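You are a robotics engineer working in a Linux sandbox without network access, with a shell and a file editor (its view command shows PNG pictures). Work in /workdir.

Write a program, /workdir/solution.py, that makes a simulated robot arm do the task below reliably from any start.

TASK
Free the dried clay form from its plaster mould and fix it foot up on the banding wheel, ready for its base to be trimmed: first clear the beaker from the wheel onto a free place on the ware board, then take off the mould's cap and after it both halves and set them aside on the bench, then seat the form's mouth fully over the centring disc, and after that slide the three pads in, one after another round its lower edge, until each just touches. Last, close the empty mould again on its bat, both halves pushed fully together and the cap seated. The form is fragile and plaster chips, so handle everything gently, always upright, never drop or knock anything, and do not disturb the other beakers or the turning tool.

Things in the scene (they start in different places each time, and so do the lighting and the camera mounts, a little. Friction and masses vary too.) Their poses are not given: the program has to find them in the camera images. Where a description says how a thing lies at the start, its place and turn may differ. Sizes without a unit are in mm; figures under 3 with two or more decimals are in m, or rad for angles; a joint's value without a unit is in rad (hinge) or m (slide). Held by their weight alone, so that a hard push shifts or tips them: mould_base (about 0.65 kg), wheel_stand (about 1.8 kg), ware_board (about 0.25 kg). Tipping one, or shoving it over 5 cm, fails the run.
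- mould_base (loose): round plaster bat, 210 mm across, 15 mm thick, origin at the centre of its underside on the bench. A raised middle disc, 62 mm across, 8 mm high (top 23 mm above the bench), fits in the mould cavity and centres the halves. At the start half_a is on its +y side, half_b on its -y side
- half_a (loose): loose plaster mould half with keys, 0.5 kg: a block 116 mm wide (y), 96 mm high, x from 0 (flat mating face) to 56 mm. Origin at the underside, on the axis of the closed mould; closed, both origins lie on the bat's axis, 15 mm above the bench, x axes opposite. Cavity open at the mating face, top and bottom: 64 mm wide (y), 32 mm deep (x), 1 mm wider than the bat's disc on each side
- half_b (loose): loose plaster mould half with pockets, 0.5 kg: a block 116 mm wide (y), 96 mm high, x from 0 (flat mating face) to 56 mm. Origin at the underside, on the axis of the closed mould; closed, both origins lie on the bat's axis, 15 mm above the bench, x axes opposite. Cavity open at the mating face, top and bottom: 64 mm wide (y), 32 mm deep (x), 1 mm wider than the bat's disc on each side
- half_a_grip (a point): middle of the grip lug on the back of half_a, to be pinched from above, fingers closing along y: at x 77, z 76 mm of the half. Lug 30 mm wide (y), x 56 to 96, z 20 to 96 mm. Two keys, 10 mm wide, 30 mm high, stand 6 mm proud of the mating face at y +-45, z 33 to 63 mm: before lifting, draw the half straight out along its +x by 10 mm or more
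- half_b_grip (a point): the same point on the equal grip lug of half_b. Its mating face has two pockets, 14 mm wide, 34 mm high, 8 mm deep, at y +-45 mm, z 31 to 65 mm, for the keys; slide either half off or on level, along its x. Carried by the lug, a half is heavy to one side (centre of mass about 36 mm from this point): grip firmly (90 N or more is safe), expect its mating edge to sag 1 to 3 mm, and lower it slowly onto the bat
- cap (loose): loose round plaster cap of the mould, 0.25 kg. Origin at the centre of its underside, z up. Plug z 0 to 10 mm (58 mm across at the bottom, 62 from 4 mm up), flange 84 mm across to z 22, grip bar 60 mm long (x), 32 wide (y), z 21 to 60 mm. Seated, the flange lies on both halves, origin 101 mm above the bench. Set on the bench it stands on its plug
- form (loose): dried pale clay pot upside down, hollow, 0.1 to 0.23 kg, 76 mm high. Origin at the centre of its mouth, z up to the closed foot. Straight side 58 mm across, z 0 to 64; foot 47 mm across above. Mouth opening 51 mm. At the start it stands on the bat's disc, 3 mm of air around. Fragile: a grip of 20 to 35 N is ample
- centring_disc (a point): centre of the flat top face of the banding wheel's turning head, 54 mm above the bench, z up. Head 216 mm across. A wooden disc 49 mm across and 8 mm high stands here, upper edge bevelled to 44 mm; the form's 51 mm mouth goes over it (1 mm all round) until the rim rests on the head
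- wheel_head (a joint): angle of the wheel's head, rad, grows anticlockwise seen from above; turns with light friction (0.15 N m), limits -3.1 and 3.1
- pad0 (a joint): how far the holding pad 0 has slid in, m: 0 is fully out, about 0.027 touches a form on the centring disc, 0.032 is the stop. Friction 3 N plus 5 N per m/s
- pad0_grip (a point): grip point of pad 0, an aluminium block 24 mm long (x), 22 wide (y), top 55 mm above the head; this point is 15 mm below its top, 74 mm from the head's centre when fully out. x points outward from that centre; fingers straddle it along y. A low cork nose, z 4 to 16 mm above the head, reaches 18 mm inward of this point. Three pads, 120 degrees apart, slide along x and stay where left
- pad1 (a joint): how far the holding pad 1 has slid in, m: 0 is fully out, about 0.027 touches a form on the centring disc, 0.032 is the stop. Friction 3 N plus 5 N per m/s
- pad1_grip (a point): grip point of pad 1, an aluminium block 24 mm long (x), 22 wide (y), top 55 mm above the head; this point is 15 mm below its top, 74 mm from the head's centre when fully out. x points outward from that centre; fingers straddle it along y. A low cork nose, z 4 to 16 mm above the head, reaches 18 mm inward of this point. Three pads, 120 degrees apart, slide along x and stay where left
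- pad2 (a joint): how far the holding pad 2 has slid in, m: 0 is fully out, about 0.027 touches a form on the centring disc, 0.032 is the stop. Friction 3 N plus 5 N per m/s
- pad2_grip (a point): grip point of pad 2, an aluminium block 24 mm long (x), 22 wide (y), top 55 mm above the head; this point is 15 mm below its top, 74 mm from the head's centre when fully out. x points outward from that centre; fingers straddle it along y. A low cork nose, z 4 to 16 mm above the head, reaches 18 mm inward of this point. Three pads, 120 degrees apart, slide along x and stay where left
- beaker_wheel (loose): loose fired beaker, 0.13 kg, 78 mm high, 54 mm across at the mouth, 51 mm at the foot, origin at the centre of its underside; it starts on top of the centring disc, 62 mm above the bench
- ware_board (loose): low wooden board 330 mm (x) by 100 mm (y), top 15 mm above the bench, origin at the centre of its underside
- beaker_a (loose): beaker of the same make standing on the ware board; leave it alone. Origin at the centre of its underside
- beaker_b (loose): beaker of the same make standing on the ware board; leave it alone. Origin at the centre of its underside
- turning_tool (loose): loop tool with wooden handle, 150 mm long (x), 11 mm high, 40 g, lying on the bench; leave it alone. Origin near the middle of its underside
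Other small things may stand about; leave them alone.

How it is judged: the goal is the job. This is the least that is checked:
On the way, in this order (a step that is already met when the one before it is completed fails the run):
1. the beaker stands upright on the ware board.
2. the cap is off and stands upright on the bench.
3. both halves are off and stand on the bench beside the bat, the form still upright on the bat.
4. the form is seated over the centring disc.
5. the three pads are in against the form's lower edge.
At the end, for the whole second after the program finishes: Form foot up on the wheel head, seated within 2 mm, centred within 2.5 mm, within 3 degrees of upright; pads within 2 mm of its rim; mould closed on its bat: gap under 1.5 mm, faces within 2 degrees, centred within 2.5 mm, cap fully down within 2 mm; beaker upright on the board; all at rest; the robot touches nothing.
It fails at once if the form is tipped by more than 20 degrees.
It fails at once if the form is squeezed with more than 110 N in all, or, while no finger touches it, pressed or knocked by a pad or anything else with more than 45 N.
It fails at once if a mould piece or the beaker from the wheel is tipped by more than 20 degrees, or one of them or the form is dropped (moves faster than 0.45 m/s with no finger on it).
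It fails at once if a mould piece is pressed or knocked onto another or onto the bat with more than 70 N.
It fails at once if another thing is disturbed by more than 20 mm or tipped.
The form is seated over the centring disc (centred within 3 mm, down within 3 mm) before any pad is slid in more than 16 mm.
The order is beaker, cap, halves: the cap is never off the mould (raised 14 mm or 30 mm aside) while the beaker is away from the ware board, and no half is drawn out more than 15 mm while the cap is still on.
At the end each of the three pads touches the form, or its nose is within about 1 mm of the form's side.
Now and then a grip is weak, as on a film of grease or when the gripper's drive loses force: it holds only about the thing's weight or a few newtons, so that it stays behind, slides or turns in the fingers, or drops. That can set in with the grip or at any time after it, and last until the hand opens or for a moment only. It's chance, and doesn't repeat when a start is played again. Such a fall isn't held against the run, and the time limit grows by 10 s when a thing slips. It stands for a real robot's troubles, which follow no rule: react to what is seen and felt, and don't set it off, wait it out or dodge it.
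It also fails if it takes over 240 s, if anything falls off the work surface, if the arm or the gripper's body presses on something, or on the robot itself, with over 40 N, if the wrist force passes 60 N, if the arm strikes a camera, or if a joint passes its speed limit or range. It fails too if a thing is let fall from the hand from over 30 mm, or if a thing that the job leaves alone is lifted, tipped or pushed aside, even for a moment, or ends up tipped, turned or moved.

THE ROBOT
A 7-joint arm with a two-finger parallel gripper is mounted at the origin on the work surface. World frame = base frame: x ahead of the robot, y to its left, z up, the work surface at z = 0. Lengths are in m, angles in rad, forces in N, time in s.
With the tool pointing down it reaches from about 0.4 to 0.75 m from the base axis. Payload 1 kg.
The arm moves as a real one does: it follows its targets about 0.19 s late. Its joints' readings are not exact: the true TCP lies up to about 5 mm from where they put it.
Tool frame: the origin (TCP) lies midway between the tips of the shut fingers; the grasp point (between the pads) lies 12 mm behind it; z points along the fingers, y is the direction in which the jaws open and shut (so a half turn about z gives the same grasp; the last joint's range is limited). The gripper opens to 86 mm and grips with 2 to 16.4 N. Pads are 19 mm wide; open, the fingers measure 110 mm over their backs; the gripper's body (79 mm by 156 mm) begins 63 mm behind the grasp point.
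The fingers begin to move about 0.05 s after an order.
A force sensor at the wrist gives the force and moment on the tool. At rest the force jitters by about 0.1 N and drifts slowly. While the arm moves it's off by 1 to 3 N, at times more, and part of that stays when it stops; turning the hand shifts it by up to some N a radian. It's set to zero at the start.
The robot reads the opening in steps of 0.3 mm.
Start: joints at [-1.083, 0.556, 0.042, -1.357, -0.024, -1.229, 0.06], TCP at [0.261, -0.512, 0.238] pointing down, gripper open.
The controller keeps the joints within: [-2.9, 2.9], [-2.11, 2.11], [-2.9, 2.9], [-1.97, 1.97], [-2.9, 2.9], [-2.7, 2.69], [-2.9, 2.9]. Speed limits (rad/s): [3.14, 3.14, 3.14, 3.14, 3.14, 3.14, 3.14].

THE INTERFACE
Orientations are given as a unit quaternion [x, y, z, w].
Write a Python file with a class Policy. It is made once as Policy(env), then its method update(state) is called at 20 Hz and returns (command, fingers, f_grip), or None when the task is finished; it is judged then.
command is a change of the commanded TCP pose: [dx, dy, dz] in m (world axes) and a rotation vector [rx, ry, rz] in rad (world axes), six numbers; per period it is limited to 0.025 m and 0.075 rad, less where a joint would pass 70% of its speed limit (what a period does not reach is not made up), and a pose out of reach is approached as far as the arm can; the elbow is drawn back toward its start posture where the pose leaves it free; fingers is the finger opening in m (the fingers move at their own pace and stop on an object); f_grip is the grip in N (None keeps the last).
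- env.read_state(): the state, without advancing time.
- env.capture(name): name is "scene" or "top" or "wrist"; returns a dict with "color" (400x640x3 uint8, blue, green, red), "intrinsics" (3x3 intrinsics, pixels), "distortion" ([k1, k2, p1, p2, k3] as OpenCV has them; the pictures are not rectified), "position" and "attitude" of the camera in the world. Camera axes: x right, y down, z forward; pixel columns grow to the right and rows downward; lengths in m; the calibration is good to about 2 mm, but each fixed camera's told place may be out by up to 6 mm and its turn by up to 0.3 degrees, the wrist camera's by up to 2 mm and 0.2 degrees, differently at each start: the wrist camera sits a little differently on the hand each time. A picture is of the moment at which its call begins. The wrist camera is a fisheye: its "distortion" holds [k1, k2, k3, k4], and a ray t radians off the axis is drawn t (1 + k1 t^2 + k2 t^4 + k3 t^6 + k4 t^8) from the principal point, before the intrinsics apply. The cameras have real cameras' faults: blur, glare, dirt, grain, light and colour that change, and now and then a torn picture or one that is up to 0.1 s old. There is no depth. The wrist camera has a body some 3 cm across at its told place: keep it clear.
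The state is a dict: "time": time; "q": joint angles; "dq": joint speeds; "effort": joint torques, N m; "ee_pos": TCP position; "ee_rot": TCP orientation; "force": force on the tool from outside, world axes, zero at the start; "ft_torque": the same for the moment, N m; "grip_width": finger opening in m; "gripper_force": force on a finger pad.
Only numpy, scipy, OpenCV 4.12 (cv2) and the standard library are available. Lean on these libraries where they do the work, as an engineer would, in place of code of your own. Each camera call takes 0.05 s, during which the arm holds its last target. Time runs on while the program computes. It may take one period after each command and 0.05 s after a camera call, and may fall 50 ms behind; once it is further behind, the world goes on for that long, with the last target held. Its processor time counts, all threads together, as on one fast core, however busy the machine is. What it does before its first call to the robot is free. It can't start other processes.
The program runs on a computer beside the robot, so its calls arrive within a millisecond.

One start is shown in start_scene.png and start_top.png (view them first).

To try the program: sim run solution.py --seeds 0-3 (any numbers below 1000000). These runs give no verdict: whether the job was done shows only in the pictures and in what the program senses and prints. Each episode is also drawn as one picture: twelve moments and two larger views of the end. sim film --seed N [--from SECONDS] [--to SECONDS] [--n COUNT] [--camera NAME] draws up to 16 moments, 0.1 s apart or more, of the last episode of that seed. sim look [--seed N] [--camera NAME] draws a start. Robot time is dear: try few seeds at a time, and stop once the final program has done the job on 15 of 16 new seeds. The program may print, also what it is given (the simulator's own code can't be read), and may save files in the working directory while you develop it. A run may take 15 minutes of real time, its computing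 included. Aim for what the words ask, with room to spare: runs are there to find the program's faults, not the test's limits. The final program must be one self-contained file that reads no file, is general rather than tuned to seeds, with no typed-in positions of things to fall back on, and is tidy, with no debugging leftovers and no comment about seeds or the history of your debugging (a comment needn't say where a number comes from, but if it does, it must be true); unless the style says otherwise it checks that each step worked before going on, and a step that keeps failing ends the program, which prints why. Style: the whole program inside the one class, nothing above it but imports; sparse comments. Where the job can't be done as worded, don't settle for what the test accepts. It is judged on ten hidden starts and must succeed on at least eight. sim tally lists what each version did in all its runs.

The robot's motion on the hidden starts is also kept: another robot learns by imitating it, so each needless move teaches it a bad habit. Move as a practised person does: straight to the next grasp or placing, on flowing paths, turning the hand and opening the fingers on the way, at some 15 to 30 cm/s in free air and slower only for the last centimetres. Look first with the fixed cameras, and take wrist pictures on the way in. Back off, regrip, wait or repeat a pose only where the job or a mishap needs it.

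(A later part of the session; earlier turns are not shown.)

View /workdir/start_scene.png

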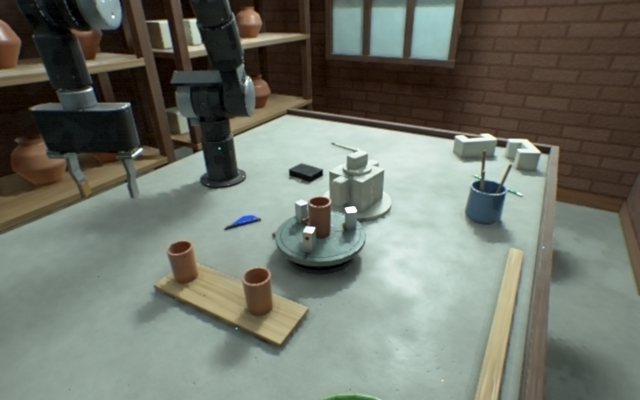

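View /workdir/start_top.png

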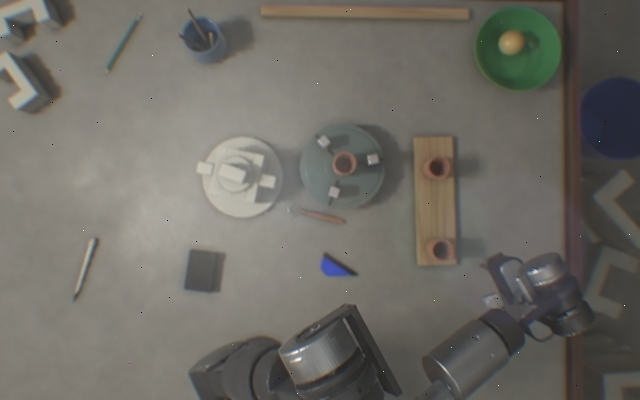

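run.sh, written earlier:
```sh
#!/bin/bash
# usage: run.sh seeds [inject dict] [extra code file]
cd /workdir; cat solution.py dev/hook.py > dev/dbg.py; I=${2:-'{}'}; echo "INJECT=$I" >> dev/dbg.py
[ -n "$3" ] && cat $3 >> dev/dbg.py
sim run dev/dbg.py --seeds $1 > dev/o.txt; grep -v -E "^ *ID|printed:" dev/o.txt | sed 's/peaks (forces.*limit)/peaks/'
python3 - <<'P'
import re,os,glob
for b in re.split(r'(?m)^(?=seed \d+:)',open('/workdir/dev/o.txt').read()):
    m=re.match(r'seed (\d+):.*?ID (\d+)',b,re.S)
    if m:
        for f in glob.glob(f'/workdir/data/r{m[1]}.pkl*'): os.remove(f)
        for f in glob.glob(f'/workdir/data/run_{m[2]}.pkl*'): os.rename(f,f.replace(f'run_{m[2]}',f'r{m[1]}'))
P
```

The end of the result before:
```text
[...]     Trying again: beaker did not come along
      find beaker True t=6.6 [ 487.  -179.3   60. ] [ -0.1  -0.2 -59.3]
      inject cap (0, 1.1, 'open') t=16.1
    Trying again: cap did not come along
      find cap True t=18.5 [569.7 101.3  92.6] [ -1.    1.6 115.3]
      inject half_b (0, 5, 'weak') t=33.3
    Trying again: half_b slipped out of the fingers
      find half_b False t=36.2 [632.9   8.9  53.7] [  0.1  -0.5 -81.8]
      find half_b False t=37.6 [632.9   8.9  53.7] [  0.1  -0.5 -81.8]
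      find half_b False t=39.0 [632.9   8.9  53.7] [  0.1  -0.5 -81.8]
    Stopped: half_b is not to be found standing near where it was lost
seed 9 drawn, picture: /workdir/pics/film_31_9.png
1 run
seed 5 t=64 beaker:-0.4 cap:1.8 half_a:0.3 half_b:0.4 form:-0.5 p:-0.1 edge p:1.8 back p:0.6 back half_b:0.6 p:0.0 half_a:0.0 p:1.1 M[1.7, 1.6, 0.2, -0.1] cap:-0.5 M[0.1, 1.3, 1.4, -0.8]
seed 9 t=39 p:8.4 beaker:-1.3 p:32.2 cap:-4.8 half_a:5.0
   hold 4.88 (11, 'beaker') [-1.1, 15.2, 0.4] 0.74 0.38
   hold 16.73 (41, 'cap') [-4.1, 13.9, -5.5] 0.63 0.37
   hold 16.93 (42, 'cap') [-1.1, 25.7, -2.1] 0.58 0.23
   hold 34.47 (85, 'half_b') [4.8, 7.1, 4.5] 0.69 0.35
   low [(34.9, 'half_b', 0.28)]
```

```bash
cd /workdir/dev; python3 show.py 9 log 16.0 18.6 2;echo;  python3 show.py 9 log 20 23 3; echo; python3 show.py 9 log 33.2 35.6 2; python3 show.py 9 hold 33 36;  python3 show.py 9 ev 14 22 | grep -E "bat|cap" | cut -c1-130; python3 show.py 9 pics 16.5 16.93 18.5 21.5 34.0 34.47 34.9 36.2 39
```

View /workdir/pics/a.png

```text
16.02 pick [572.0 104.5 129.2] [-0.2  0.3 -0.5] F [ 0.2 -0.3 -0.4] T [ 1.6 -6.8 -0.3] w32.0 g16.3
16.12 travel [571.8 104.5 129.2] [-0.1  0.4  1.7] F [ 0.6 -0.3 -0.6] T [  2.4 -19.2   0.3] w32.0 g16.3
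16.27 travel [571.4 104.4 129.2] [0.3 0.4 4.9] F [-0.2 -0.4  0.2] T [-0.7 -4.4 -0.8] w33.0 g0.2
16.43 travel [570.8 104.3 129.5] [1.0 0.5 9.2] F [ 0.3 -0.1 -0.9] T [  4.4 -12.8  -0.8] w33.3 g0.4
16.52 travel [570.6 104.3 132.7] [ 1.2  0.5 14.6] F [-0.1 -0.4 -0.4] T [ 2.0 -2.0  0.2] w33.3 g0.0
16.68 travel [571.5 104.2 139.6] [-1.0  4.2 17.5] F [ 0.0 -0.1 -0.4] T [ 1.8 -1.6  0.1] w33.3 g0.0
16.82 travel [571.3 105.1 149.7] [-4.8 15.3 13.0] F [ 0.1 -0.5 -0.1] T [-1.2  1.4 -0.5] w33.3 g0.0
16.93 glide [570.2 108.9 156.3] [-0.1  0.2 -0.5] F [-0.2 -1.3 -0.7] T [-8.7  2.5  0.4] w33.3 g0.2
17.07 glide [566.5 125.3 161.7] [  4.1 -17.3  -9.6] F [-0.5  0.9  0.1] T [13.9  2.7 -0.6] w33.3 g0.0
17.18 glide [567.2 123.7 161.8] [  3.7 -16.8 -15.3] F [-3.3  4.8 10.8] T [110.0  67.1 -14.5] w33.3 g5.8
17.27 glide [567.9 122.0 162.5] [  3.6 -16.3 -21.6] F [-8.6  7.9 19.6] T [161.3 195.6 -18.3] w33.3 g10.0
17.38 glide [566.5 122.5 161.1] [  5.2 -17.5 -23.8] F [-15.6   9.8  30.0] T [195.4 323.8 -16.4] w26.8 g18.9
17.48 pause [566.5 122.5 160.9] [  5.2 -17.7  -0.2] F [-21.5  10.0  46.7] T [195.2 449.1 -19.8] w26.8 g27.0
17.57 pause [568.3 123.1 160.7] [  3.5 -18.3   0.2] F [-18.5  11.6  48.7] T [217.6 442.3 -26.1] w30.8 g25.5
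17.68 pause [575.3 125.1 161.8] [ -3.6 -20.3  -1.0] F [-2.9 12.4 22.0] T [236.1 105.7 -26.4] w46.5 g10.5
17.77 travel [578.5 119.5 164.5] [ -6.7 -14.7  -2.4] F [ 1.8  5.7 12.8] T [130.3   1.0 -16.6] w58.2 g5.0
17.88 travel [576.2 117.6 164.1] [ -4.5 -12.8   6.7] F [1.8 5.4 9.3] T [103.6  -5.0 -14.3] w59.8 g4.2
17.98 travel [569.8 110.5 161.5] [ 1.9 -5.7 22.5] F [-1.7 -0.3 -1.8] T [-1.9 17.4  0.7] w60.1 g0.0
18.07 travel [570.0 107.8 168.2] [ 1.8 -3.0 29.3] F [-0.5 -0.8 -0.8] T [-1.7  4.8 -2.1] w60.1 g0.0
18.18 travel [571.1 107.5 180.7] [ 0.6 -2.7 26.1] F [-1.2  0.4 -0.5] T [ 2.2  0.3 -0.3] w60.1 g0.0
18.27 travel [572.3 104.3 193.9] [-0.5  0.5 14.8] F [ 0.1 -0.9  0.5] T [-1.0 -1.6 -0.1] w60.1 g0.0
18.38 settle [572.6 103.9 203.3] [-0.8  0.9  5.4] F [-0.5 -0.4  0.5] T [ 2.3 -0.1  0.1] w60.1 g0.0
18.48 settle [572.2 103.7 207.0] [-0.5  1.1  1.7] F [-0.1 -0.5 -0.2] T [-1.1  0.4  0.7] w60.1 g0.0

20.02 travel [571.9 104.4 208.7] [ -2.2  -1.9 -48.0] F [ 0.0 -0.2 -0.3] T [ 0.4 -0.1 -1.6] w56.7 g0.0
20.22 travel [575.2 101.5 181.8] [ -5.7   1.0 -34.6] F [ 0.3 -0.7 -1.3] T [1.6 0.1 0.5] w56.1 g0.0
20.42 travel [573.5 101.9 156.4] [ -4.0   0.8 -17.5] F [0.3 0.4 0.1] T [ 2.6 -2.0  1.0] w56.1 g0.0
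20.62 travel [570.9 104.6 142.1] [ -1.5  -2.2 -10.2] F [ 0.3  0.0 -0.5] T [ 2.5  0.7 -0.3] w56.1 g0.0
20.82 travel [570.1 103.4 133.5] [-0.6 -1.2 -6.9] F [-0.2 -0.2 -0.0] T [ 2.6 -1.0  0.6] w56.1 g0.0
21.02 travel [569.7 102.7 127.7] [-0.3 -0.7 -4.0] F [ 0.1 -0.4 -0.5] T [ 1.4 -0.7  0.4] w56.1 g0.0
21.22 pick [569.8 102.0 124.7] [-0.4 -0.2 -1.5] F [-0.8  0.0  1.3] T [ 8.5 12.2  3.3] w56.1 g0.9
21.42 pick [571.7 102.5 124.6] [ 0.6 -0.2  5.7] F [2.1 0.9 0.5] T [ 14.6 -27.4  -0.2] w41.0 g0.3
21.57 travel [570.1 101.4 124.6] [-0.7  0.4 -1.0] F [ 0.2 -0.1  1.8] T [  9.0 -21.7   1.1] w32.0 g18.4
21.77 travel [570.1 101.4 124.6] [-0.7  0.3  4.1] F [0.7 0.1 1.3] T [ 11.0 -33.8   1.1] w32.0 g18.3
21.97 travel [569.4 101.4 124.7] [ 0.0  0.4 11.6] F [ 3.3  0.0 -1.3] T [  9.1 -85.7  -1.3] w32.0 g18.1
22.17 travel [568.0 101.6 131.7] [ 0.5  3.0 20.4] F [ 2.4  0.2 -1.8] T [  9.5 -61.9   2.9] w32.0 g17.7
22.37 travel [566.3 103.0 146.3] [-4.8 22.8 12.5] F [ 1.0 -0.1 -2.2] T [ 3.6 -9.4  1.2] w32.0 g17.8
22.57 travel [562.7 120.3 157.0] [-11.4  36.9   1.7] F [ 0.0  0.3 -2.8] T [8.1 0.1 0.5] w32.0 g17.8
22.72 travel [557.8 142.5 159.8] [-17.4  48.0  -1.5] F [-0.5 -1.3 -3.5] T [-1.5 -4.1  1.1] w32.0 g17.8
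22.92 travel [544.6 184.3 160.2] [-20.1  54.9 -12.4] F [-0.8  0.2 -3.7] T [0.3 2.0 0.5] w32.0 g17.8

33.22 free_half [583.5  31.9  55.8] [ 0.1 -0.2 -0.2] F [-0.3 -0.8  0.0] T [4.7 1.1 0.7] w29.9 g16.3
33.32 free_half [583.6  31.9  55.8] [ 0.1 -0.2  1.4] F [-0.3 -0.6  0.2] T [7.1 2.0 1.1] w30.2 g2.0
33.42 free_half [583.5  31.9  55.8] [ 0.1 -0.2  3.0] F [-0.4 -0.4 -0.2] T [9.9 2.2 1.7] w30.2 g2.0
33.52 free_half [583.5  31.9  55.8] [ 0.1 -0.2  3.0] F [ 0.7 -0.5 -1.3] T [  9.3 -17.2  -0.4] w30.2 g2.0
33.62 travel [582.2  31.6  55.9] [ 1.4 -0.1  1.0] F [ 0.2 -0.1 -3.3] T [  5.6 -14.3  -5.4] w30.2 g2.0
33.77 travel [582.2  31.7  56.6] [ 2.1 -4.0  0.9] F [ 0.0  0.1 -3.1] T [11.0 -8.1 -3.9] w30.2 g2.0
33.87 travel [582.2  31.0  56.5] [  3.1 -10.0   2.0] F [-0.0  0.3 -3.2] T [ 18.4 -10.5  -3.0] w30.2 g2.0
34.02 travel [582.7  25.8  56.7] [ 3.4 -9.8  2.4] F [-0.9 -0.2 -3.5] T [9.2 3.3 0.0] w30.2 g2.0
34.17 travel [584.7  18.6  58.0] [ 2.4 -9.5  2.2] F [-0.3 -0.2 -3.3] T [ 8.9 -3.2 -0.0] w29.9 g2.0
34.27 travel [585.5  13.6  59.2] [  4.4 -11.4   7.3] F [ 0.1 -0.1 -3.7] T [9.4 0.3 0.8] w29.9 g2.0
34.42 travel [586.8   7.1  61.3] [ 11.5 -15.6  16.5] F [-0.5 -0.5 -3.5] T [ 4.6 -3.2  0.1] w29.9 g2.0
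34.57 travel [592.2   0.4  69.7] [ 19.4 -24.8  18.3] F [-0.6  0.5 -3.9] T [16.5  5.1  2.8] w30.2 g2.0
34.67 travel [599.6  -9.3  78.2] [ 24.9 -30.5  12.8] F [-1.1  0.6 -3.2] T [12.1  5.7  2.6] w29.9 g2.0
34.77 travel [610.2 -20.9  88.8] [ 28.2 -35.5   2.2] F [-1.1  0.2 -2.9] T [15.6 21.2  0.1] w30.2 g2.0
34.87 travel [624.7 -35.8  95.7] [ 34.3 -45.3  -4.7] F [ 0.1  0.6 -3.7] T [20.7 -3.7 -5.7] w30.2 g2.0
35.02 pause [642.9 -62.0  97.0] [ 7.3 -8.7 -2.2] F [-2.2 -1.2  0.7] T [ 2.2 31.1 -1.3] w23.4 g1.3
35.12 pause [658.1 -78.2  98.7] [-15.3  16.1  -1.6] F [ 3.2 -2.0  0.3] T [ -6.9 -30.2   0.2] w12.6 g0.0
35.22 pause [652.4 -77.5  97.6] [-9.5 15.5 -0.6] F [-0.1 -2.0  0.7] T [-10.1  -4.6  -0.3] w28.3 g0.0
35.32 travel [647.2 -62.2  96.8] [-4.3  0.1  1.5] F [-1.7  0.6  0.4] T [ 4.5 11.7  3.1] w46.2 g0.0
35.42 travel [644.5 -59.9  96.3] [-1.6 -2.1 11.0] F [-0.8 -0.0 -0.8] T [ 3.4  1.9 -0.7] w56.4 g0.0
35.52 travel [643.4 -63.1  98.5] [-0.5  1.1 23.4] F [ 0.3 -1.4 -0.7] T [-4.5 -5.8 -0.5] w57.9 g0.0
33.67 81 half_b [1.0, 0.0, -0.7, 0.2, 0.3, -0.3] 0.65 still 0.59
33.87 82 half_b [1.5, 0.0, 0.0, 0.2, 0.8, -0.4] 0.69 still 0.6
34.07 83 half_b [1.7, 0.3, 0.5, 0.1, 1.1, -0.5] 0.67 still 0.5
34.27 84 half_b [1.9, 0.3, 1.3, 0.1, 1.0, -0.6] 0.65 still 0.44
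34.47 85 half_b [4.8, 0.1, 7.1, 0.0, 4.5, -0.4] 0.69 still 0.35
34.87 86 half_b [2.8, -0.2, 7.4, -0.2, 2.0, -0.1] 0.28 still 0.22
14.57 fit 33 bat [572.2, 105.6, -4.1] 8.2 [-3.9, -0.7, -2.5, -0.0, -0.0, 0.5] 0.62 385
14.57 fit 33 cap [573.8, 104.6, 99.1] 102.5 [1.3, -0.7, -0.0, 0.0, 0.0, -1.2] 0.44 62
14.78 fit 34 bat [572.1, 105.3, -3.3] 8.3 [-0.4, 0.0, -1.4, -0.0, 0.0, 0.1] 0.61 428
14.78 fit 34 cap [572.6, 106.2, 99.0] 108.8 [0.2, 1.1, -0.0, -0.0, 0.0, 5.3] 0.49 111
14.97 fit 35 bat [571.9, 105.3, -3.9] 8.0 [-0.4, 0.1, -1.8, -0.0, 0.0, -0.2] 0.6 420
14.97 fit 35 cap [571.5, 105.7, 98.8] 110.1 [-0.8, 0.8, -0.0, -0.0, -0.0, 2.2] 0.51 127
15.18 fit 36 bat [571.9, 105.0, -3.8] 8.0 [-0.2, 0.1, -1.6, -0.0, 0.0, -0.2] 0.6 427
15.18 fit 36 cap [571.5, 105.4, 98.6] 110.7 [-0.6, 0.6, -0.0, 0.0, -0.0, 1.9] 0.53 126
15.47 fit 37 bat [571.6, 104.6, -2.4] 8.0 [-0.6, -0.2, -0.1, 0.0, -0.0, -0.1] 0.61 389
15.47 fit 37 cap [571.7, 105.1, 98.7] 110.2 [-0.1, 0.3, -0.0, 0.0, -0.0, 0.7] 0.59 130
16.12 hold 38 cap [-1.8, -0.2, 4.9, -0.3, -1.1, -0.1] 0.64 still 0.55
16.32 hold 39 cap [-1.7, -0.6, 4.7, -0.4, -1.0, -0.2] 0.69 still 0.53
16.52 hold 40 cap [-1.4, -0.2, 4.1, -0.1, -2.0, -0.1] 0.58 still 0.45
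16.73 hold 41 cap [-4.1, 0.2, 13.9, -0.2, -5.5, 0.1] 0.63 still 0.37
16.93 hold 42 cap [-1.1, 0.5, 25.7, -0.3, -2.1, -0.0] 0.58 still 0.23
19.92 fit 45 cap [569.4, 101.8, 92.3] 115.5 [-0.3, 0.5, -0.3, 0.0, 0.0, 0.2] 0.71 116
20.12 fit 46 cap [569.5, 101.6, 92.9] 115.5 [0.1, -0.2, 0.3, -0.0, -0.0, -0.0] 0.72 116
20.32 fit 47 cap [569.5, 101.8, 94.5] 115.8 [0.0, 0.1, 1.8, 0.0, 0.0, 0.3] 0.67 122
20.52 fit 48 cap [569.9, 100.9, 95.3] 116.6 [0.4, -1.0, 2.3, 0.0, -0.0, 1.0] 0.64 114
20.72 fit 49 cap [569.4, 100.9, 92.8] 115.9 [-0.1, -0.6, -0.6, -0.0, 0.0, -0.1] 0.66 112
20.92 fit 50 cap [569.4, 100.9, 93.2] 115.8 [-0.1, -0.3, -0.1, -0.0, -0.0, -0.1] 0.68 111
21.12 fit 51 cap [569.3, 100.9, 93.4] 115.6 [-0.1, -0.2, 0.1, -0.0, -0.0, -0.3] 0.68 111
21.27 fit 52 cap [569.4, 100.9, 93.6] 115.8 [0.1, -0.1, 0.4, -0.0, -0.0, -0.1] 0.67 105
21.62 hold 53 cap [0.0, -0.2, -1.3, -0.1, -0.4, 0.1] 0.73 still 0.72
21.82 hold 54 cap [0.1, -0.2, -1.2, -0.1, -0.2, 0.1] 0.75 still 0.72
```

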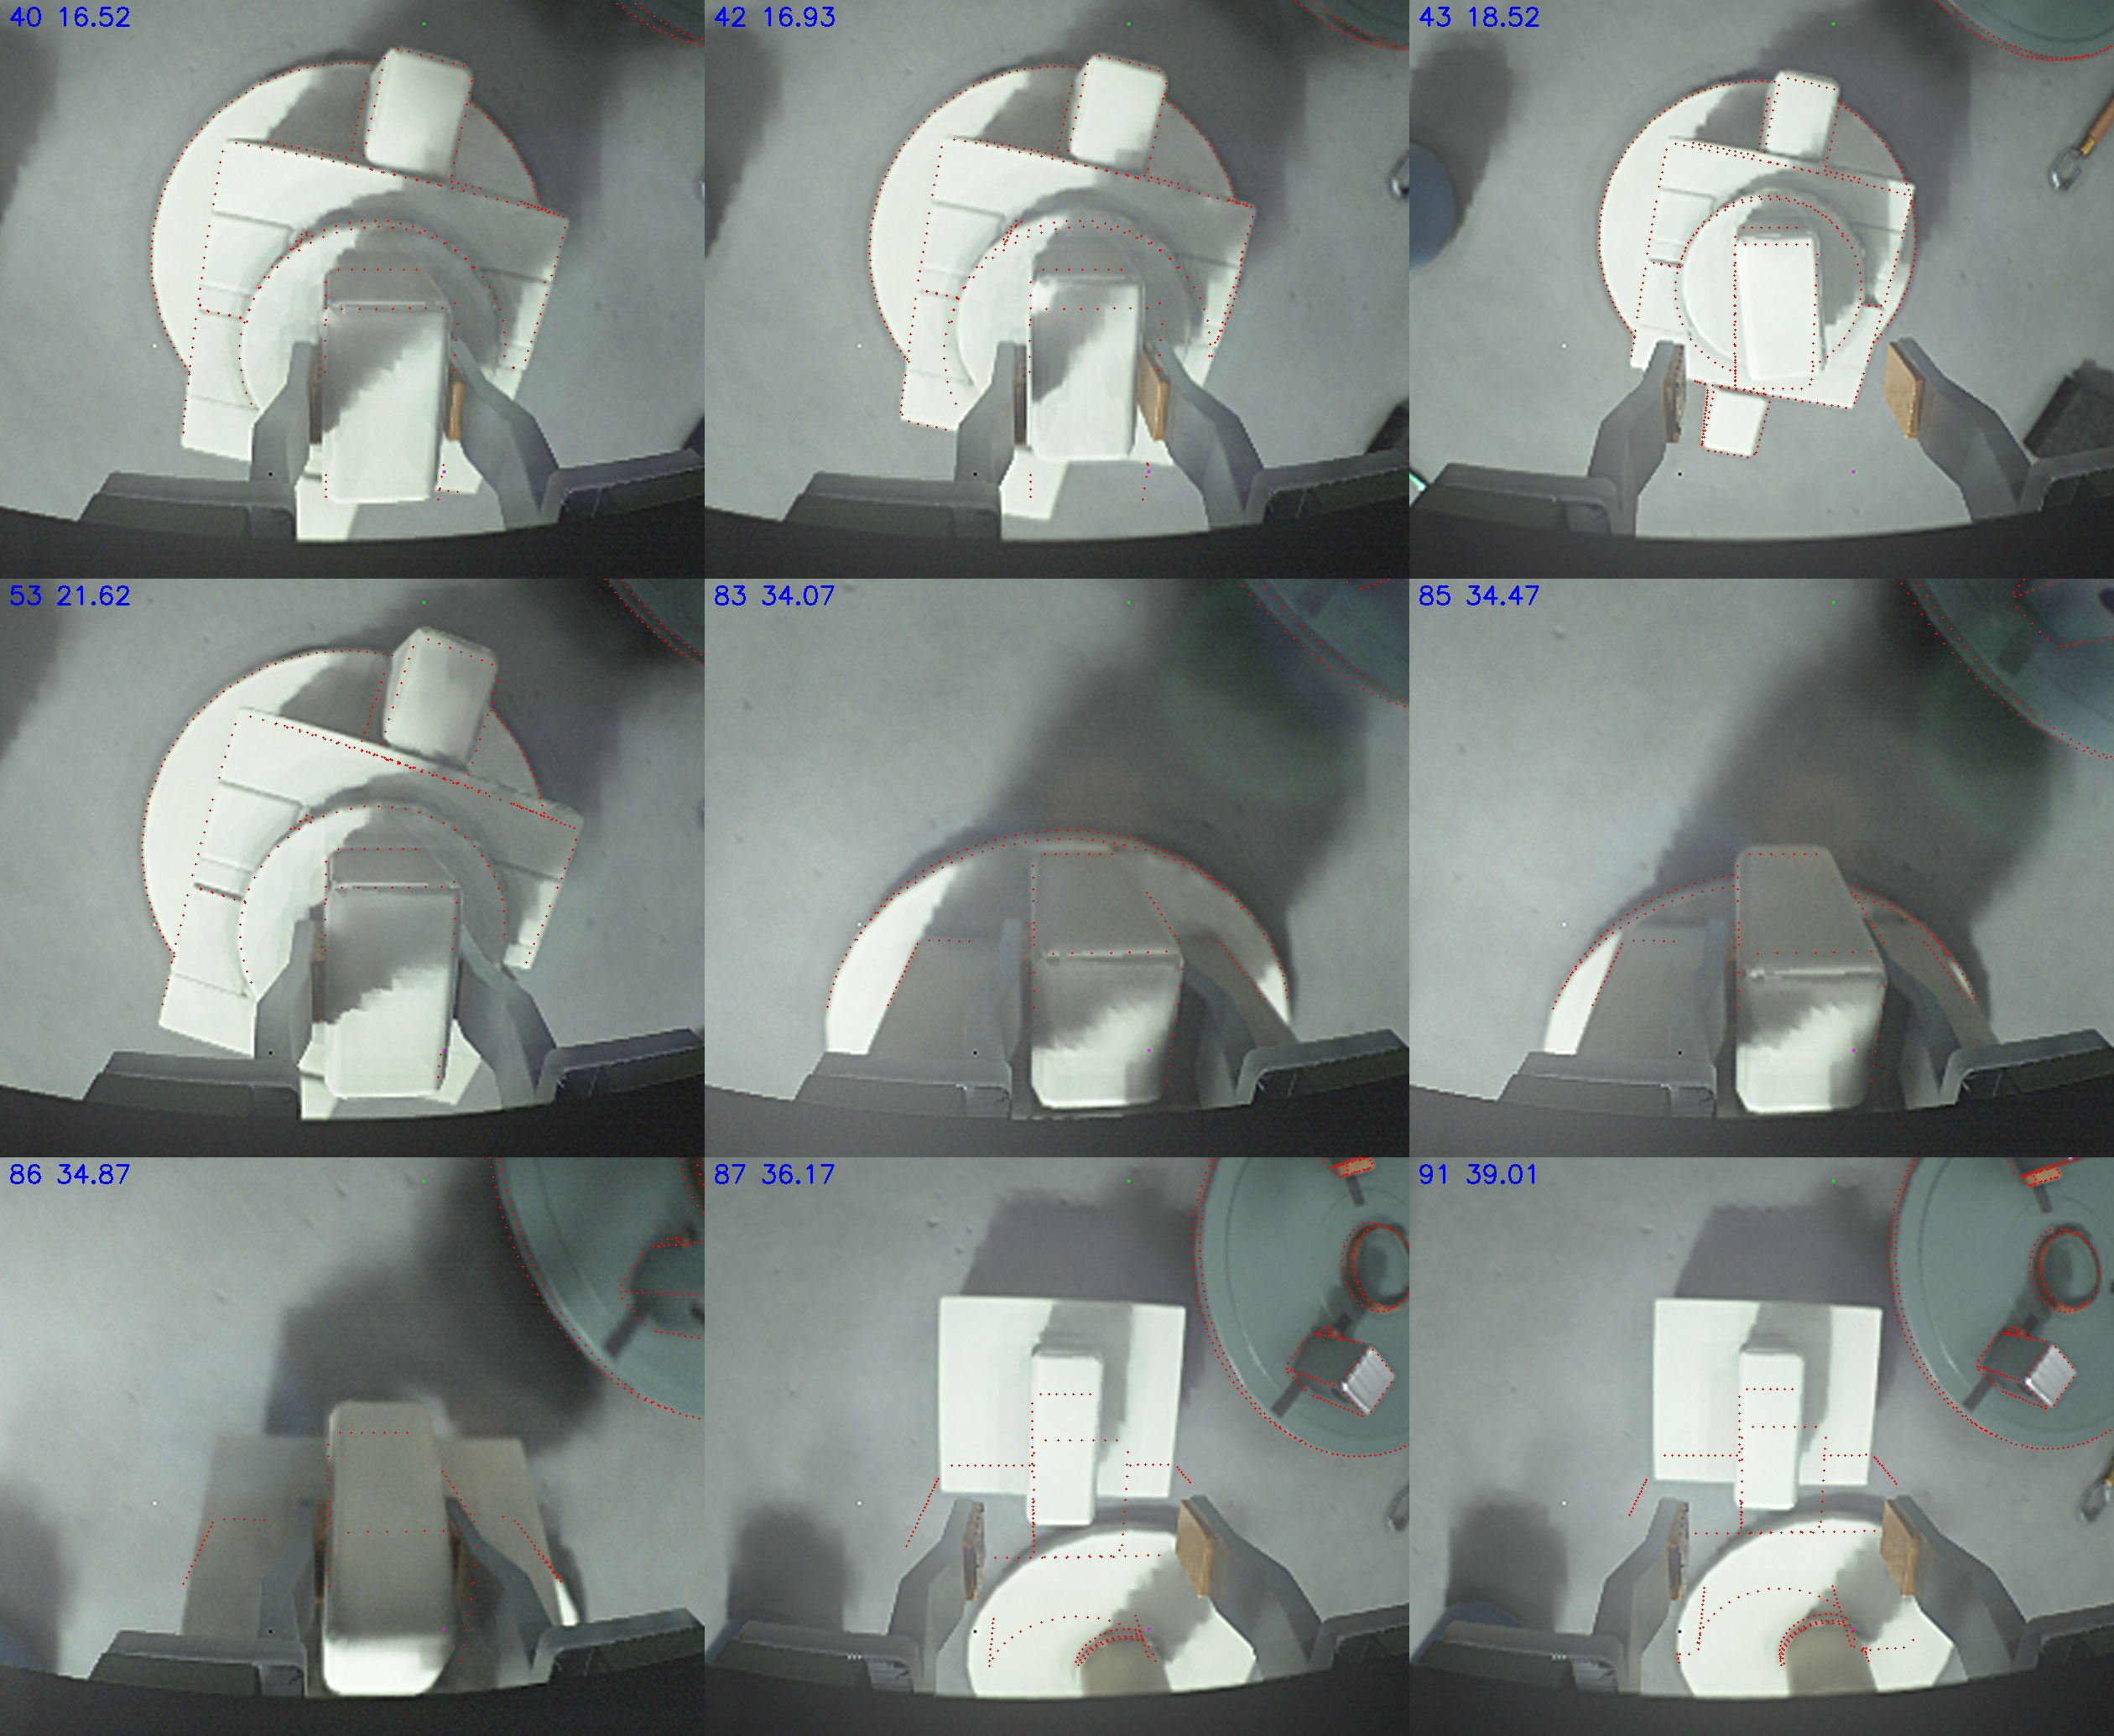

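```bash
cd /workdir && wc -l solution.py && sed -n 1,420p solution.py
```

```bash
cd /workdir && sed -n 420,800p solution.py
```

```bash
cd /workdir && sed -n 800,1200p solution.py
```

```bash
cd /workdir && cat dev/run.sh dev/hook.py dev/show.py dev/summ.py; sim tally; ls data | head -80
```

```text
1148 solution.py
from collections import deque
from itertools import permutations, product
from types import SimpleNamespace as Record

import cv2
import numpy as np
from scipy import ndimage
from scipy.spatial.transform import Rotation


class Policy:
    """Frees a clay form from its mould, fixes it on the banding wheel and closes the mould.

    A hand pose is (x, y, z, tilt x, tilt y, yaw); a change of pose is a shift and a rotation vector.
    """

    class Mishap(Exception):
        """A step went wrong and may be tried again."""

    class Failure(Exception):
        """The job cannot go on."""

    # Shapes as they appear, in mm: boxes (x0, x1, y0, y1, z0, z1) and upright cones (r0, r1, z0, z1).
    SHAPES = {
        "bat": [(105, 105, 0, 15), (31, 31, 15, 23)],
        "half": [(0, 32, -58, -32, 0, 96), (0, 32, 32, 58, 0, 96), (32, 56, -58, 58, 0, 96),
                 (56, 95.4, -14.4, 14.4, 20.6, 95.4)],
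        "cap": [(29, 31, 0, 10), (42, 42, 10, 22), (-29.3, 29.3, -15.3, 15.3, 22, 59.3)],
        "form": [(29, 29, 0, 64), (23.5, 23, 64, 76)],
        "head": [(107, 107, -12, 0), (24.5, 22, 0, 8)],
        "pad": [(-12, 12, -11, 11, 0, 55), (-18, -12, -9, 9, 4, 16)],
        "beaker": [(25.3, 26.7, 0, 78)],
        "board": [(-165, 165, -50, 50, 0, 15)],
    }
    # Inner rims: radius and height in mm, and half the angle they span.
    RINGS = {"half": [(32.4, 0, 1.5), (32.4, 96, 1.5)], "beaker": [(23.2, 78, np.pi)]}
    # Grasps in m: x and z of the TCP in the thing's frame, and the thing's width there.
    GRASPS = {"beaker": (0, 0.053, 0.054), "cap": (0, 0.030, 0.032), "half": (0.072, 0.042, 0.030),
              "form": (0, 0.036, 0.058)}
    # Outline of a finger in mm: tool x, outward from the pad's face, tool z.
    FINGER = [[(9.5, 0, 0), (-9.5, 0, 0), (-9.5, 0, -24)],
              [(10.4, 7.3, -1), (10.8, 6.7, -29), (11.7, 11.4, -50), (11.6, 10, -67)]]
    FINGER_EDGE, FINGER_BACK = 0.0095, 0.0075
    FIRST_TARGET = (0.2608, -0.5125, 0.2385)
    SHOULDER, HAND, STRETCH = 0.282, 0.309, (0.456, 0.786)
    AREA, CELL = (0.15, 0.87, -0.66, 0.6), 0.003
    PERIOD, GRIP, SPAN = 0.05, 16.4, 0.086
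    PADS = ("pad0", "pad1", "pad2")
    UP = np.array([0, 0, 1.0])

    def __init__(self, env):
        cv2.setNumThreads(1)
        self.env = env
        self.models = {name: self.make_model(name) for name in self.SHAPES}
        x0, x1, y0, y1 = self.AREA
        size = round((x1 - x0) / self.CELL), round((y1 - y0) / self.CELL)
        self.cells = np.dstack(np.indices(size)) * self.CELL + (x0, y0)
        self.things = {}
        self.bracket, self.mount = None, np.zeros(3)
        self.history = deque(maxlen=40)
        self.opening, self.grip = self.SPAN, self.GRIP
        self.held, self.preload_until = None, 0
        self.steps = self.job()

    def update(self, state):
        if not self.history:
            self.target = np.r_[self.FIRST_TARGET, 0, 0, self.pose_of(self.hand_of(state))[5]]
            self.sent = self.target.copy()
        self.state = state
        self.history.append(state)
        try:
            next(self.steps)
        except StopIteration:
            return None
        except self.Failure as failure:
            print("Stopped:", failure)
            return None
        rest = self.within_reach(self.target) - self.sent
        if self.now() < self.preload_until:
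            # Take up the joints' friction for a lift, which otherwise starts some mm aside.
            out = np.r_[self.target[:2], 0] / np.hypot(*self.target[:2])
            rest += np.r_[0.003 * out + 0.007 * self.UP, 0.009 * np.cross(out, self.UP)]
        share = 1 / max(1, np.linalg.norm(rest[:3]) / 0.024, np.linalg.norm(rest[3:]) / 0.073)
        before, self.sent = self.sent, self.sent + share * rest
        turn = Rotation.from_matrix(self.attitude(self.sent) @ self.attitude(before).T)
        return np.r_[share * rest[:3], turn.as_rotvec()], self.opening, self.grip

    # ---------------------------------------------------------------- geometry

    @staticmethod
    def spin(vector):
        return cv2.Rodrigues(np.array(vector, float))[0]

    def turn(self, yaw):
        return self.spin((0, 0, yaw))

    @staticmethod
    def heading(rot):
        return np.arctan2(rot[1, 0], rot[0, 0])

    @staticmethod
    def wrap(angle, period=2 * np.pi):
        return (angle + period / 2) % period - period / 2

    def attitude(self, pose):
        return self.spin((pose[3], pose[4], 0)) @ self.turn(pose[5]) * (1, -1, -1)

    def pose_of(self, hand, near=0.0):
        tilt = np.cross(hand.rot[:, 2], self.UP)
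        yaw = self.heading(self.spin(-tilt) @ hand.rot)
        return np.r_[hand.pos, tilt[:2], near + self.wrap(yaw - near)]

    @staticmethod
    def hand_of(state):
        return Record(pos=np.array(state["ee_pos"]), width=state["grip_width"],
                      rot=Rotation.from_quat(state["ee_rot"]).as_matrix())

    @staticmethod
    def sample_line(a, b, step):
        a, b = np.asarray(a, float), np.asarray(b, float)
        length = np.linalg.norm(b - a)
        n = max(int(length / step), 2)
        points = a + np.outer((np.arange(n) + 1) / (n + 1), b - a)
        return np.hstack([points, np.tile((b - a) / length, (n, 1))])

    @staticmethod
    def sample_ring(r, z, arc=np.pi):
        a = np.linspace(-arc, arc, int(2 * arc * r / 0.004), endpoint=False)
        c, s = np.cos(a), np.sin(a)
        return np.column_stack([r * c, r * s, z + 0 * a, -s, c, 0 * a])

    @staticmethod
    def to_world(frame, rows):
        return np.hstack([rows[:, :3] @ frame.rot.T + frame.pos, rows[:, 3:] @ frame.rot.T])

    def make_model(self, shape):
        """A shape's solids in m, and its edges as rows of point and tangent."""
        solids = self.SHAPES[shape]
        boxes = np.array([s for s in solids if len(s) == 6], float).reshape(-1, 3, 2) / 1000
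        cones = np.array([s for s in solids if len(s) == 4], float).reshape(-1, 4) / 1000
        edges = []
        for box in boxes:
            for axis in range(3):
                u, v = np.delete(np.eye(3), axis, 0)
                for i, j in np.ndindex(2, 2):
                    a = u * (u @ box[:, i]) + v * (v @ box[:, j])
                    line = self.sample_line(*(a + np.outer(box[axis], np.eye(3)[axis])), 0.004)
                    around = line[:, None, :3] + 1e-4 * np.array([u + v, u - v, v - u, -u - v])
                    around = around[:, :, None]
                    filled = ((around > boxes[..., 0]) & (around < boxes[..., 1])).all(3).any(2)
                    edges.append(line[filled.sum(1) % 2 == 1])
        for r0, r1, z0, z1 in cones:
            edges += [self.sample_ring(r0, z0), self.sample_ring(r1, z1)]
        edges = np.vstack(edges)
        if shape == "half":
            # The cavity is round, not the square notch that the boxes leave.
            edges = edges[(edges[:, 0] < 0.0015) | (np.abs(edges[:, :2]).max(1) > 0.033)]
        for r, z, arc in self.RINGS.get(shape, ()):
            edges = np.vstack([edges, self.sample_ring(r / 1000, z / 1000, arc)])
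        return Record(shape=shape, boxes=boxes, cones=cones, edges=edges)

    def add(self, name, shape, pos, yaw=0.0, base=None, doubt=(0.006, 0.006, 0.004, 0.03)):
        """Enter a thing in the world model; on a base, its doubt is relative to that base."""
        self.things[name] = Record(model=self.models[shape], pos=np.array(pos, float), base=base,
                                   rot=self.turn(yaw), cov=self.level_cov(*doubt), seen=None)

    @staticmethod
    def level_cov(x, y, z, yaw):
        return np.diag(np.square([x, y, z, 0, 0, yaw]) + 1e-12)

    def family(self, name):
        return [name] + [n for n, t in self.things.items() if t.base == name]

    def split(self, names):
        return [self.things[n] for n in names], [t for n, t in self.things.items() if n not in names]

    def moved(self, group, change):
        """The things of a group after a shift and a turn about the first of them."""
        pivot, rot = group[0].pos, self.spin(change[3:])
        return [Record(model=t.model, pos=pivot + rot @ (t.pos - pivot) + change[:3], rot=rot @ t.rot)
                for t in group]

    def shift(self, group, change):
        for t, new in zip(group, self.moved(group, change)):
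            t.pos, t.rot = new.pos, new.rot

    @staticmethod
    def blocked(boxes, cones, eye, points, shrink=0.0007):
        """Which points the solids hide from the eye."""
        ray = points - eye + 1e-9
        hidden = np.zeros(len(points), bool)
        for box in boxes:
            t0, t1 = (box[:, 0] + shrink - eye) / ray, (box[:, 1] - shrink - eye) / ray
            hidden |= np.minimum(t0, t1).max(1).clip(0) < np.maximum(t0, t1).min(1).clip(None, 1)
        for r0, r1, z0, z1 in cones:
            a, b = (ray[:, :2] ** 2).sum(1), ray[:, :2] @ eye[:2]
            root = np.sqrt((b * b - a * (eye[:2] @ eye[:2] - (min(r0, r1) - shrink) ** 2)).clip(0))
            t0, t1 = (z0 + shrink - eye[2]) / ray[:, 2], (z1 - shrink - eye[2]) / ray[:, 2]
            enter = np.maximum((-b - root) / a, np.minimum(t0, t1)).clip(0)
            hidden |= enter < np.minimum((root - b) / a, np.maximum(t0, t1)).clip(None, 1)
        return hidden

    # ---------------------------------------------------------------- pictures

    def picture(self, camera, count=1):
        state = self.env.read_state()
        shots = [self.env.capture(camera) for _ in range(count)]
        if count > 1:
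            shots[0]["color"] = np.median([s["color"] for s in shots], 0).astype(np.uint8)
        return self.make_view(shots[0], state)

    def make_view(self, shot, state):
        view = Record(pos=np.array(shot["position"]), K=np.asarray(shot["intrinsics"], float),
                      rot=Rotation.from_quat(shot["attitude"]).as_matrix(), hand=None,
                      lens=np.asarray(shot["distortion"], float), color=shot["color"])
        if len(view.lens) == 4:
            if self.bracket is None:
                hand = self.hand_of(state)
                self.bracket = Record(pos=(view.pos - hand.pos) @ hand.rot, rot=hand.rot.T @ view.rot)
            # A stale picture comes with the camera's pose of that moment, so take the hand's from it.
            rot = view.rot @ self.bracket.rot.T
            view.hand = Record(pos=view.pos - rot @ self.bracket.pos, rot=rot, width=state["grip_width"])
            view.pos = view.pos + rot @ self.mount
        smooth = cv2.GaussianBlur(view.color.astype(np.float32), (5, 5), 0.7)
        view.gx = cv2.Sobel(smooth, -1, 1, 0, scale=1 / 8)
        view.gy = cv2.Sobel(smooth, -1, 0, 1, scale=1 / 8)
        grain = np.linalg.norm(view.gy[60:280:4, 160:480:4], axis=2)
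        view.noise = max(float(np.median(grain)), 0.5)
        return view

    @staticmethod
    def project(view, points):
        local = np.ascontiguousarray((points - view.pos) @ view.rot).reshape(-1, 1, 3)
        model = cv2.fisheye if view.hand else cv2
        pixels = model.projectPoints(local, np.zeros(3), np.zeros(3), view.K, view.lens)[0]
        return pixels.reshape(*points.shape[:-1], 2)

    def outline(self, view, group, others=()):
        """The group's edge samples that the camera can see."""
        rows = []
        for t in group:
            eye = (view.pos - t.pos) @ t.rot
            edges = [t.model.edges]
            for r0, r1, z0, z1 in t.model.cones:
                if z1 - z0 > 0.03 and np.hypot(*eye[:2]) > 1.3 * r1:
                    for side in (-1, 1):
                        a = np.arctan2(eye[1], eye[0]) + side * np.arccos(r1 / np.hypot(*eye[:2]))
                        c, s = np.cos(a), np.sin(a)
                        edges.append(self.sample_line((r0 * c, r0 * s, z0), (r1 * c, r1 * s, z1), 0.004))
            rows.append(self.to_world(t, np.vstack(edges)))
        rows = np.vstack(rows)
        ray = rows[:, :3] - view.pos
        ray /= np.linalg.norm(ray, axis=1, keepdims=True)
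        rows = rows[(ray @ view.rot[:, 2] > 0.45) & (np.abs((ray * rows[:, 3:]).sum(1)) < 0.93)]
        for t in (*group, *others):
            if np.linalg.norm((t.pos - group[0].pos)[:2]) < 0.3:
                rows = rows[~self.blocked(t.model.boxes, t.model.cones, (view.pos - t.pos) @ t.rot,
                                          (rows[:, :3] - t.pos) @ t.rot)]
        if view.hand:
            hand, w = view.hand, view.hand.width / 2
            eye, local = (view.pos - hand.pos) @ hand.rot, (rows[:, :3] - hand.pos) @ hand.rot
            finger = np.array([[[-0.011, 0.011], [w, w + 0.008], [-0.03, 0.001]],
                               [[-0.012, 0.012], [w + 0.002, w + 0.012], [-0.07, -0.025]],
                               [[-0.02, 0.016], [w, w + 0.06], [-0.09, -0.066]]])
            mirror = finger.copy()
            mirror[:, 1] = -finger[:, 1, ::-1]
            behind_body = eye[0] - local[:, 0] > 0.82 * (local[:, 2] - eye[2])
            rows = rows[~(behind_body | self.blocked([*finger, *mirror], [], eye, local, -0.0015))]
        if len(rows):
            uv = self.project(view, rows[:, :3])
            rows = rows[((uv > 6) & (uv < np.array(view.color.shape[1::-1]) - 7)).all(1)]
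        return rows

    def linearise(self, view, rows):
        """Pixels and normals of edge samples, and their motion in the picture per metre."""
        eps = 1e-4
        uv = self.project(view, rows[:, :3] + eps * np.vstack([np.zeros(3), np.eye(3)])[:, None])
        jac = (uv[1:] - uv[0]).transpose(1, 2, 0) / eps
        along = np.einsum("nij,nj->ni", jac, rows[:, 3:])
        return uv[0], along[:, ::-1] * (1, -1) / np.linalg.norm(along, axis=1, keepdims=True), jac

    @staticmethod
    def contrast(view, uv, normal):
        """Colour gradient across and along an edge at pixels uv (sample, trial, 2)."""
        uv = uv.astype(np.float32)
        gx, gy = (cv2.remap(g, uv, None, cv2.INTER_LINEAR) for g in (view.gx, view.gy))
        nx, ny = normal.astype(np.float32).T[..., None, None]
        return (np.sqrt(np.einsum("ijk,ijk->ij", g, g)) for g in (gx * nx + gy * ny, gy * nx - gx * ny))

    def scores(self, view, group, others, shifts):
        """How well the outline lies on edges of the picture after each shift."""
        rows = self.outline(view, group, others)
        if len(rows) < 12:
            return np.zeros(len(shifts))
        uv, normal, jac = self.linearise(view, rows)
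        uv = uv[:, None] + shifts @ jac.transpose(0, 2, 1)
        across, along = self.contrast(view, uv, normal)
        return ((across - along) / (across + along + 4 * view.noise)).mean(0)

    def scan(self, views, group, others, yaws, span, step, slack=1):
        """Best (change, score) on a grid of shifts and turns; views may differ by the slack."""
        axis = np.arange(-round(span / step), round(span / step) + 1) * step
        shifts = np.stack(np.meshgrid(axis, axis, 0), -1).reshape(-1, 3)
        best = np.zeros(6), -1
        for yaw in yaws:
            trial = self.moved(group, np.r_[np.zeros(5), yaw])
            maps = [self.scores(v, trial, others, shifts).reshape(len(axis), -1) for v in views]
            total = np.mean([0.8 * ndimage.maximum_filter(m, slack) + 0.2 * m for m in maps], 0).ravel()
            if total.max() > best[1]:
                best = np.r_[shifts[total.argmax()], 0, 0, yaw], total.max()
        return best

    def align(self, view, rows, pivot, cov, reach):
        """Robust fit of edge samples: the change of pose, its information, the share matched."""
        if len(rows) < 12:
            return np.zeros(6), np.zeros((6, 6)), 0.0
        uv, normal, jac = self.linearise(view, rows)
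        jac = np.einsum("ni,nij->nj", normal, jac)
        jac = np.hstack([jac, np.cross(rows[:, :3] - pivot, jac)])
        steps = np.arange(-reach - 1, reach + 1.5)
        across, along = self.contrast(view, uv[:, None] + steps[:, None] * normal[:, None], normal)
        left, mid, right = across[:, :-2], across[:, 1:-1], across[:, 2:]
        peak = (mid > left) & (mid >= right) & (mid > 1.5 * along[:, 1:-1])
        offset = steps[1:-1] + 0.5 * (right - left) / np.maximum(2 * mid - left - right, 1e-6) * peak
        merit = peak * mid ** 2 / (mid ** 2 + (4 * view.noise) ** 2)
        merit *= np.sqrt(mid / (mid.max(1, keepdims=True) + 1e-6))
        change, prior = np.zeros(6), np.linalg.inv(cov)
        for sigma in np.r_[np.geomspace(reach / 2, 0.6, 8), 0.6, 0.6]:
            weight = merit * np.exp(-0.5 * ((offset - (jac @ change)[:, None]) / sigma) ** 2)
            weight /= weight.sum(1, keepdims=True) + 0.15
            info = (jac.T * weight.sum(1)) @ jac
            change = np.linalg.solve(info + prior, jac.T @ (weight * offset).sum(1))
        return change, info, weight.sum(1).mean()

    def fit(self, view, group, others, cov, span=0.0):
        """Fit a group in one view, after a coarse search over the span if there is one."""
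        change = self.scan([view], group, others, [0], span, span / 6)[0] if span else np.zeros(6)
        for reach in (4.0, 2.0):
            trial = self.moved(group, change)
            rows = self.outline(view, trial, others)
            step, info, share = self.align(view, rows, trial[0].pos, cov, reach)
            change = change + step
        return Record(change=change, info=info, share=share, count=len(rows))

    def calibrate_mount(self, view):
        """The wrist camera's offset from its told place, from where the fingers appear."""
        hand = view.hand
        rows = np.vstack([
            self.sample_line(*((np.array(p) / 1000 + (0, hand.width / 2, 0)) * (1, side, 1)
                               for p in ends), 0.001)
            for side in (-1, 1) for line in self.FINGER for ends in zip(line, line[1:])])
        cov = self.level_cov(0.002, 0.002, 0.002, 0)
        self.mount -= self.align(view, self.to_world(hand, rows), hand.pos, cov, 5.0)[0][:3] @ hand.rot

    def refine(self, view, name, error):
        """Kalman update of a thing, and of all that stands on it, from one view."""
        group, others = self.split(self.family(name))
        thing = group[0]
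        doubt = np.sqrt(thing.cov[0, 0] + thing.cov[1, 1] + error[0, 0] + error[1, 1])
        span = min(2.5 * doubt, 0.02) if doubt > 0.003 else 0
        if thing.cov[5, 5] > 0.1 ** 2:
            self.shift(group, self.scan([view], group, others, np.arange(-5, 6) * 0.08, 0, 1)[0])
        fit = self.fit(view, group, others, thing.cov + error, span)
        if fit.share < 0.35 or fit.count < 30:
            return None
        noise = np.linalg.inv(fit.info / 4 + 1e-2 * np.eye(6)) + error
        gain = thing.cov @ np.linalg.inv(thing.cov + noise)
        self.shift(group, gain @ fit.change)
        thing.cov = (np.eye(6) - gain) @ thing.cov + 1e-12 * np.eye(6)
        fit.rest = fit.change - gain @ fit.change
        return fit

    def track(self, view, name):
        """Update a thing from a wrist view: first with its base, then each thing on that base."""
        root = self.things[name].base or name
        thing, pose = self.things[root], self.pose_of(view.hand, self.sent[5])
        if thing.seen is not None:
            # The arm's own error changes as it moves.
            turned = abs(pose[5] - thing.seen[5])
            drift = min(0.008 * np.linalg.norm((pose - thing.seen)[:3]) + 0.001 * turned, 0.003) + 2e-4
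            thing.cov = thing.cov + self.level_cov(drift, drift, 0.3 * drift, drift)
        thing.seen = pose
        # Blur draws a picture out along the hand's path; depth is known least.
        late = 0.015 * self.velocity()
        late[:3] += np.cross(late[3:], thing.pos - view.hand.pos)
        depth = 0.012 * np.r_[thing.pos - view.pos, 0, 0, 0]
        far = 0.15 * np.linalg.norm(depth)
        error = self.level_cov(far, far, far, 0.004) + np.outer(late, late) + np.outer(depth, depth)
        base = self.refine(view, root, error)
        if base and np.linalg.norm(late[:3]) < 0.004:
            # Things on the base are judged against where this same picture puts the base.
            back = view.pos.copy()
            view.pos = view.pos - base.rest[:3]
            for child in self.family(root)[1:]:
                self.refine(view, child, self.level_cov(far, far, 0, 0.01))
            view.pos = back
        return base is not None

    # ---------------------------------------------------------------- survey

    def plan_view(self, view, z):
        """The picture redrawn on the level plane at height z: rows along x, columns along y."""
        plane = np.array([[0, self.CELL, self.AREA[0]], [self.CELL, 0, self.AREA[2]], [0, 0, z]])
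        plane[:, 2] -= view.pos
        maps = cv2.initUndistortRectifyMap(view.K, view.lens, np.linalg.inv(view.rot.T @ plane),
                                           np.eye(3), self.cells.shape[1::-1], cv2.CV_32FC1)
        image = cv2.remap(cv2.medianBlur(view.color, 3), *maps, cv2.INTER_LINEAR,
                          borderMode=cv2.BORDER_REPLICATE)
        return cv2.GaussianBlur(image.astype(np.float32), (0, 0), 1.0)

    def edge_field(self, view, z):
        """Edge direction on a level plane, as cosine and sine of the doubled angle."""
        image = self.plan_view(view, z)
        gx, gy = cv2.Sobel(image, -1, 0, 1, scale=1 / 8), cv2.Sobel(image, -1, 1, 0, scale=1 / 8)
        xx, yy, xy = (np.einsum("ijk,ijk->ij", a, b) for a, b in ((gx, gx), (gy, gy), (gx, gy)))
        return np.dstack([xx - yy, 2 * xy]) / (xx + yy + (2.5 * view.noise) ** 2)[..., None]

    def match(self, fields, shape, z, yaw=0.0):
        """Score, at every place of the plan, of a shape's outer outline at its own height z."""
        rows = self.models[shape].edges
```

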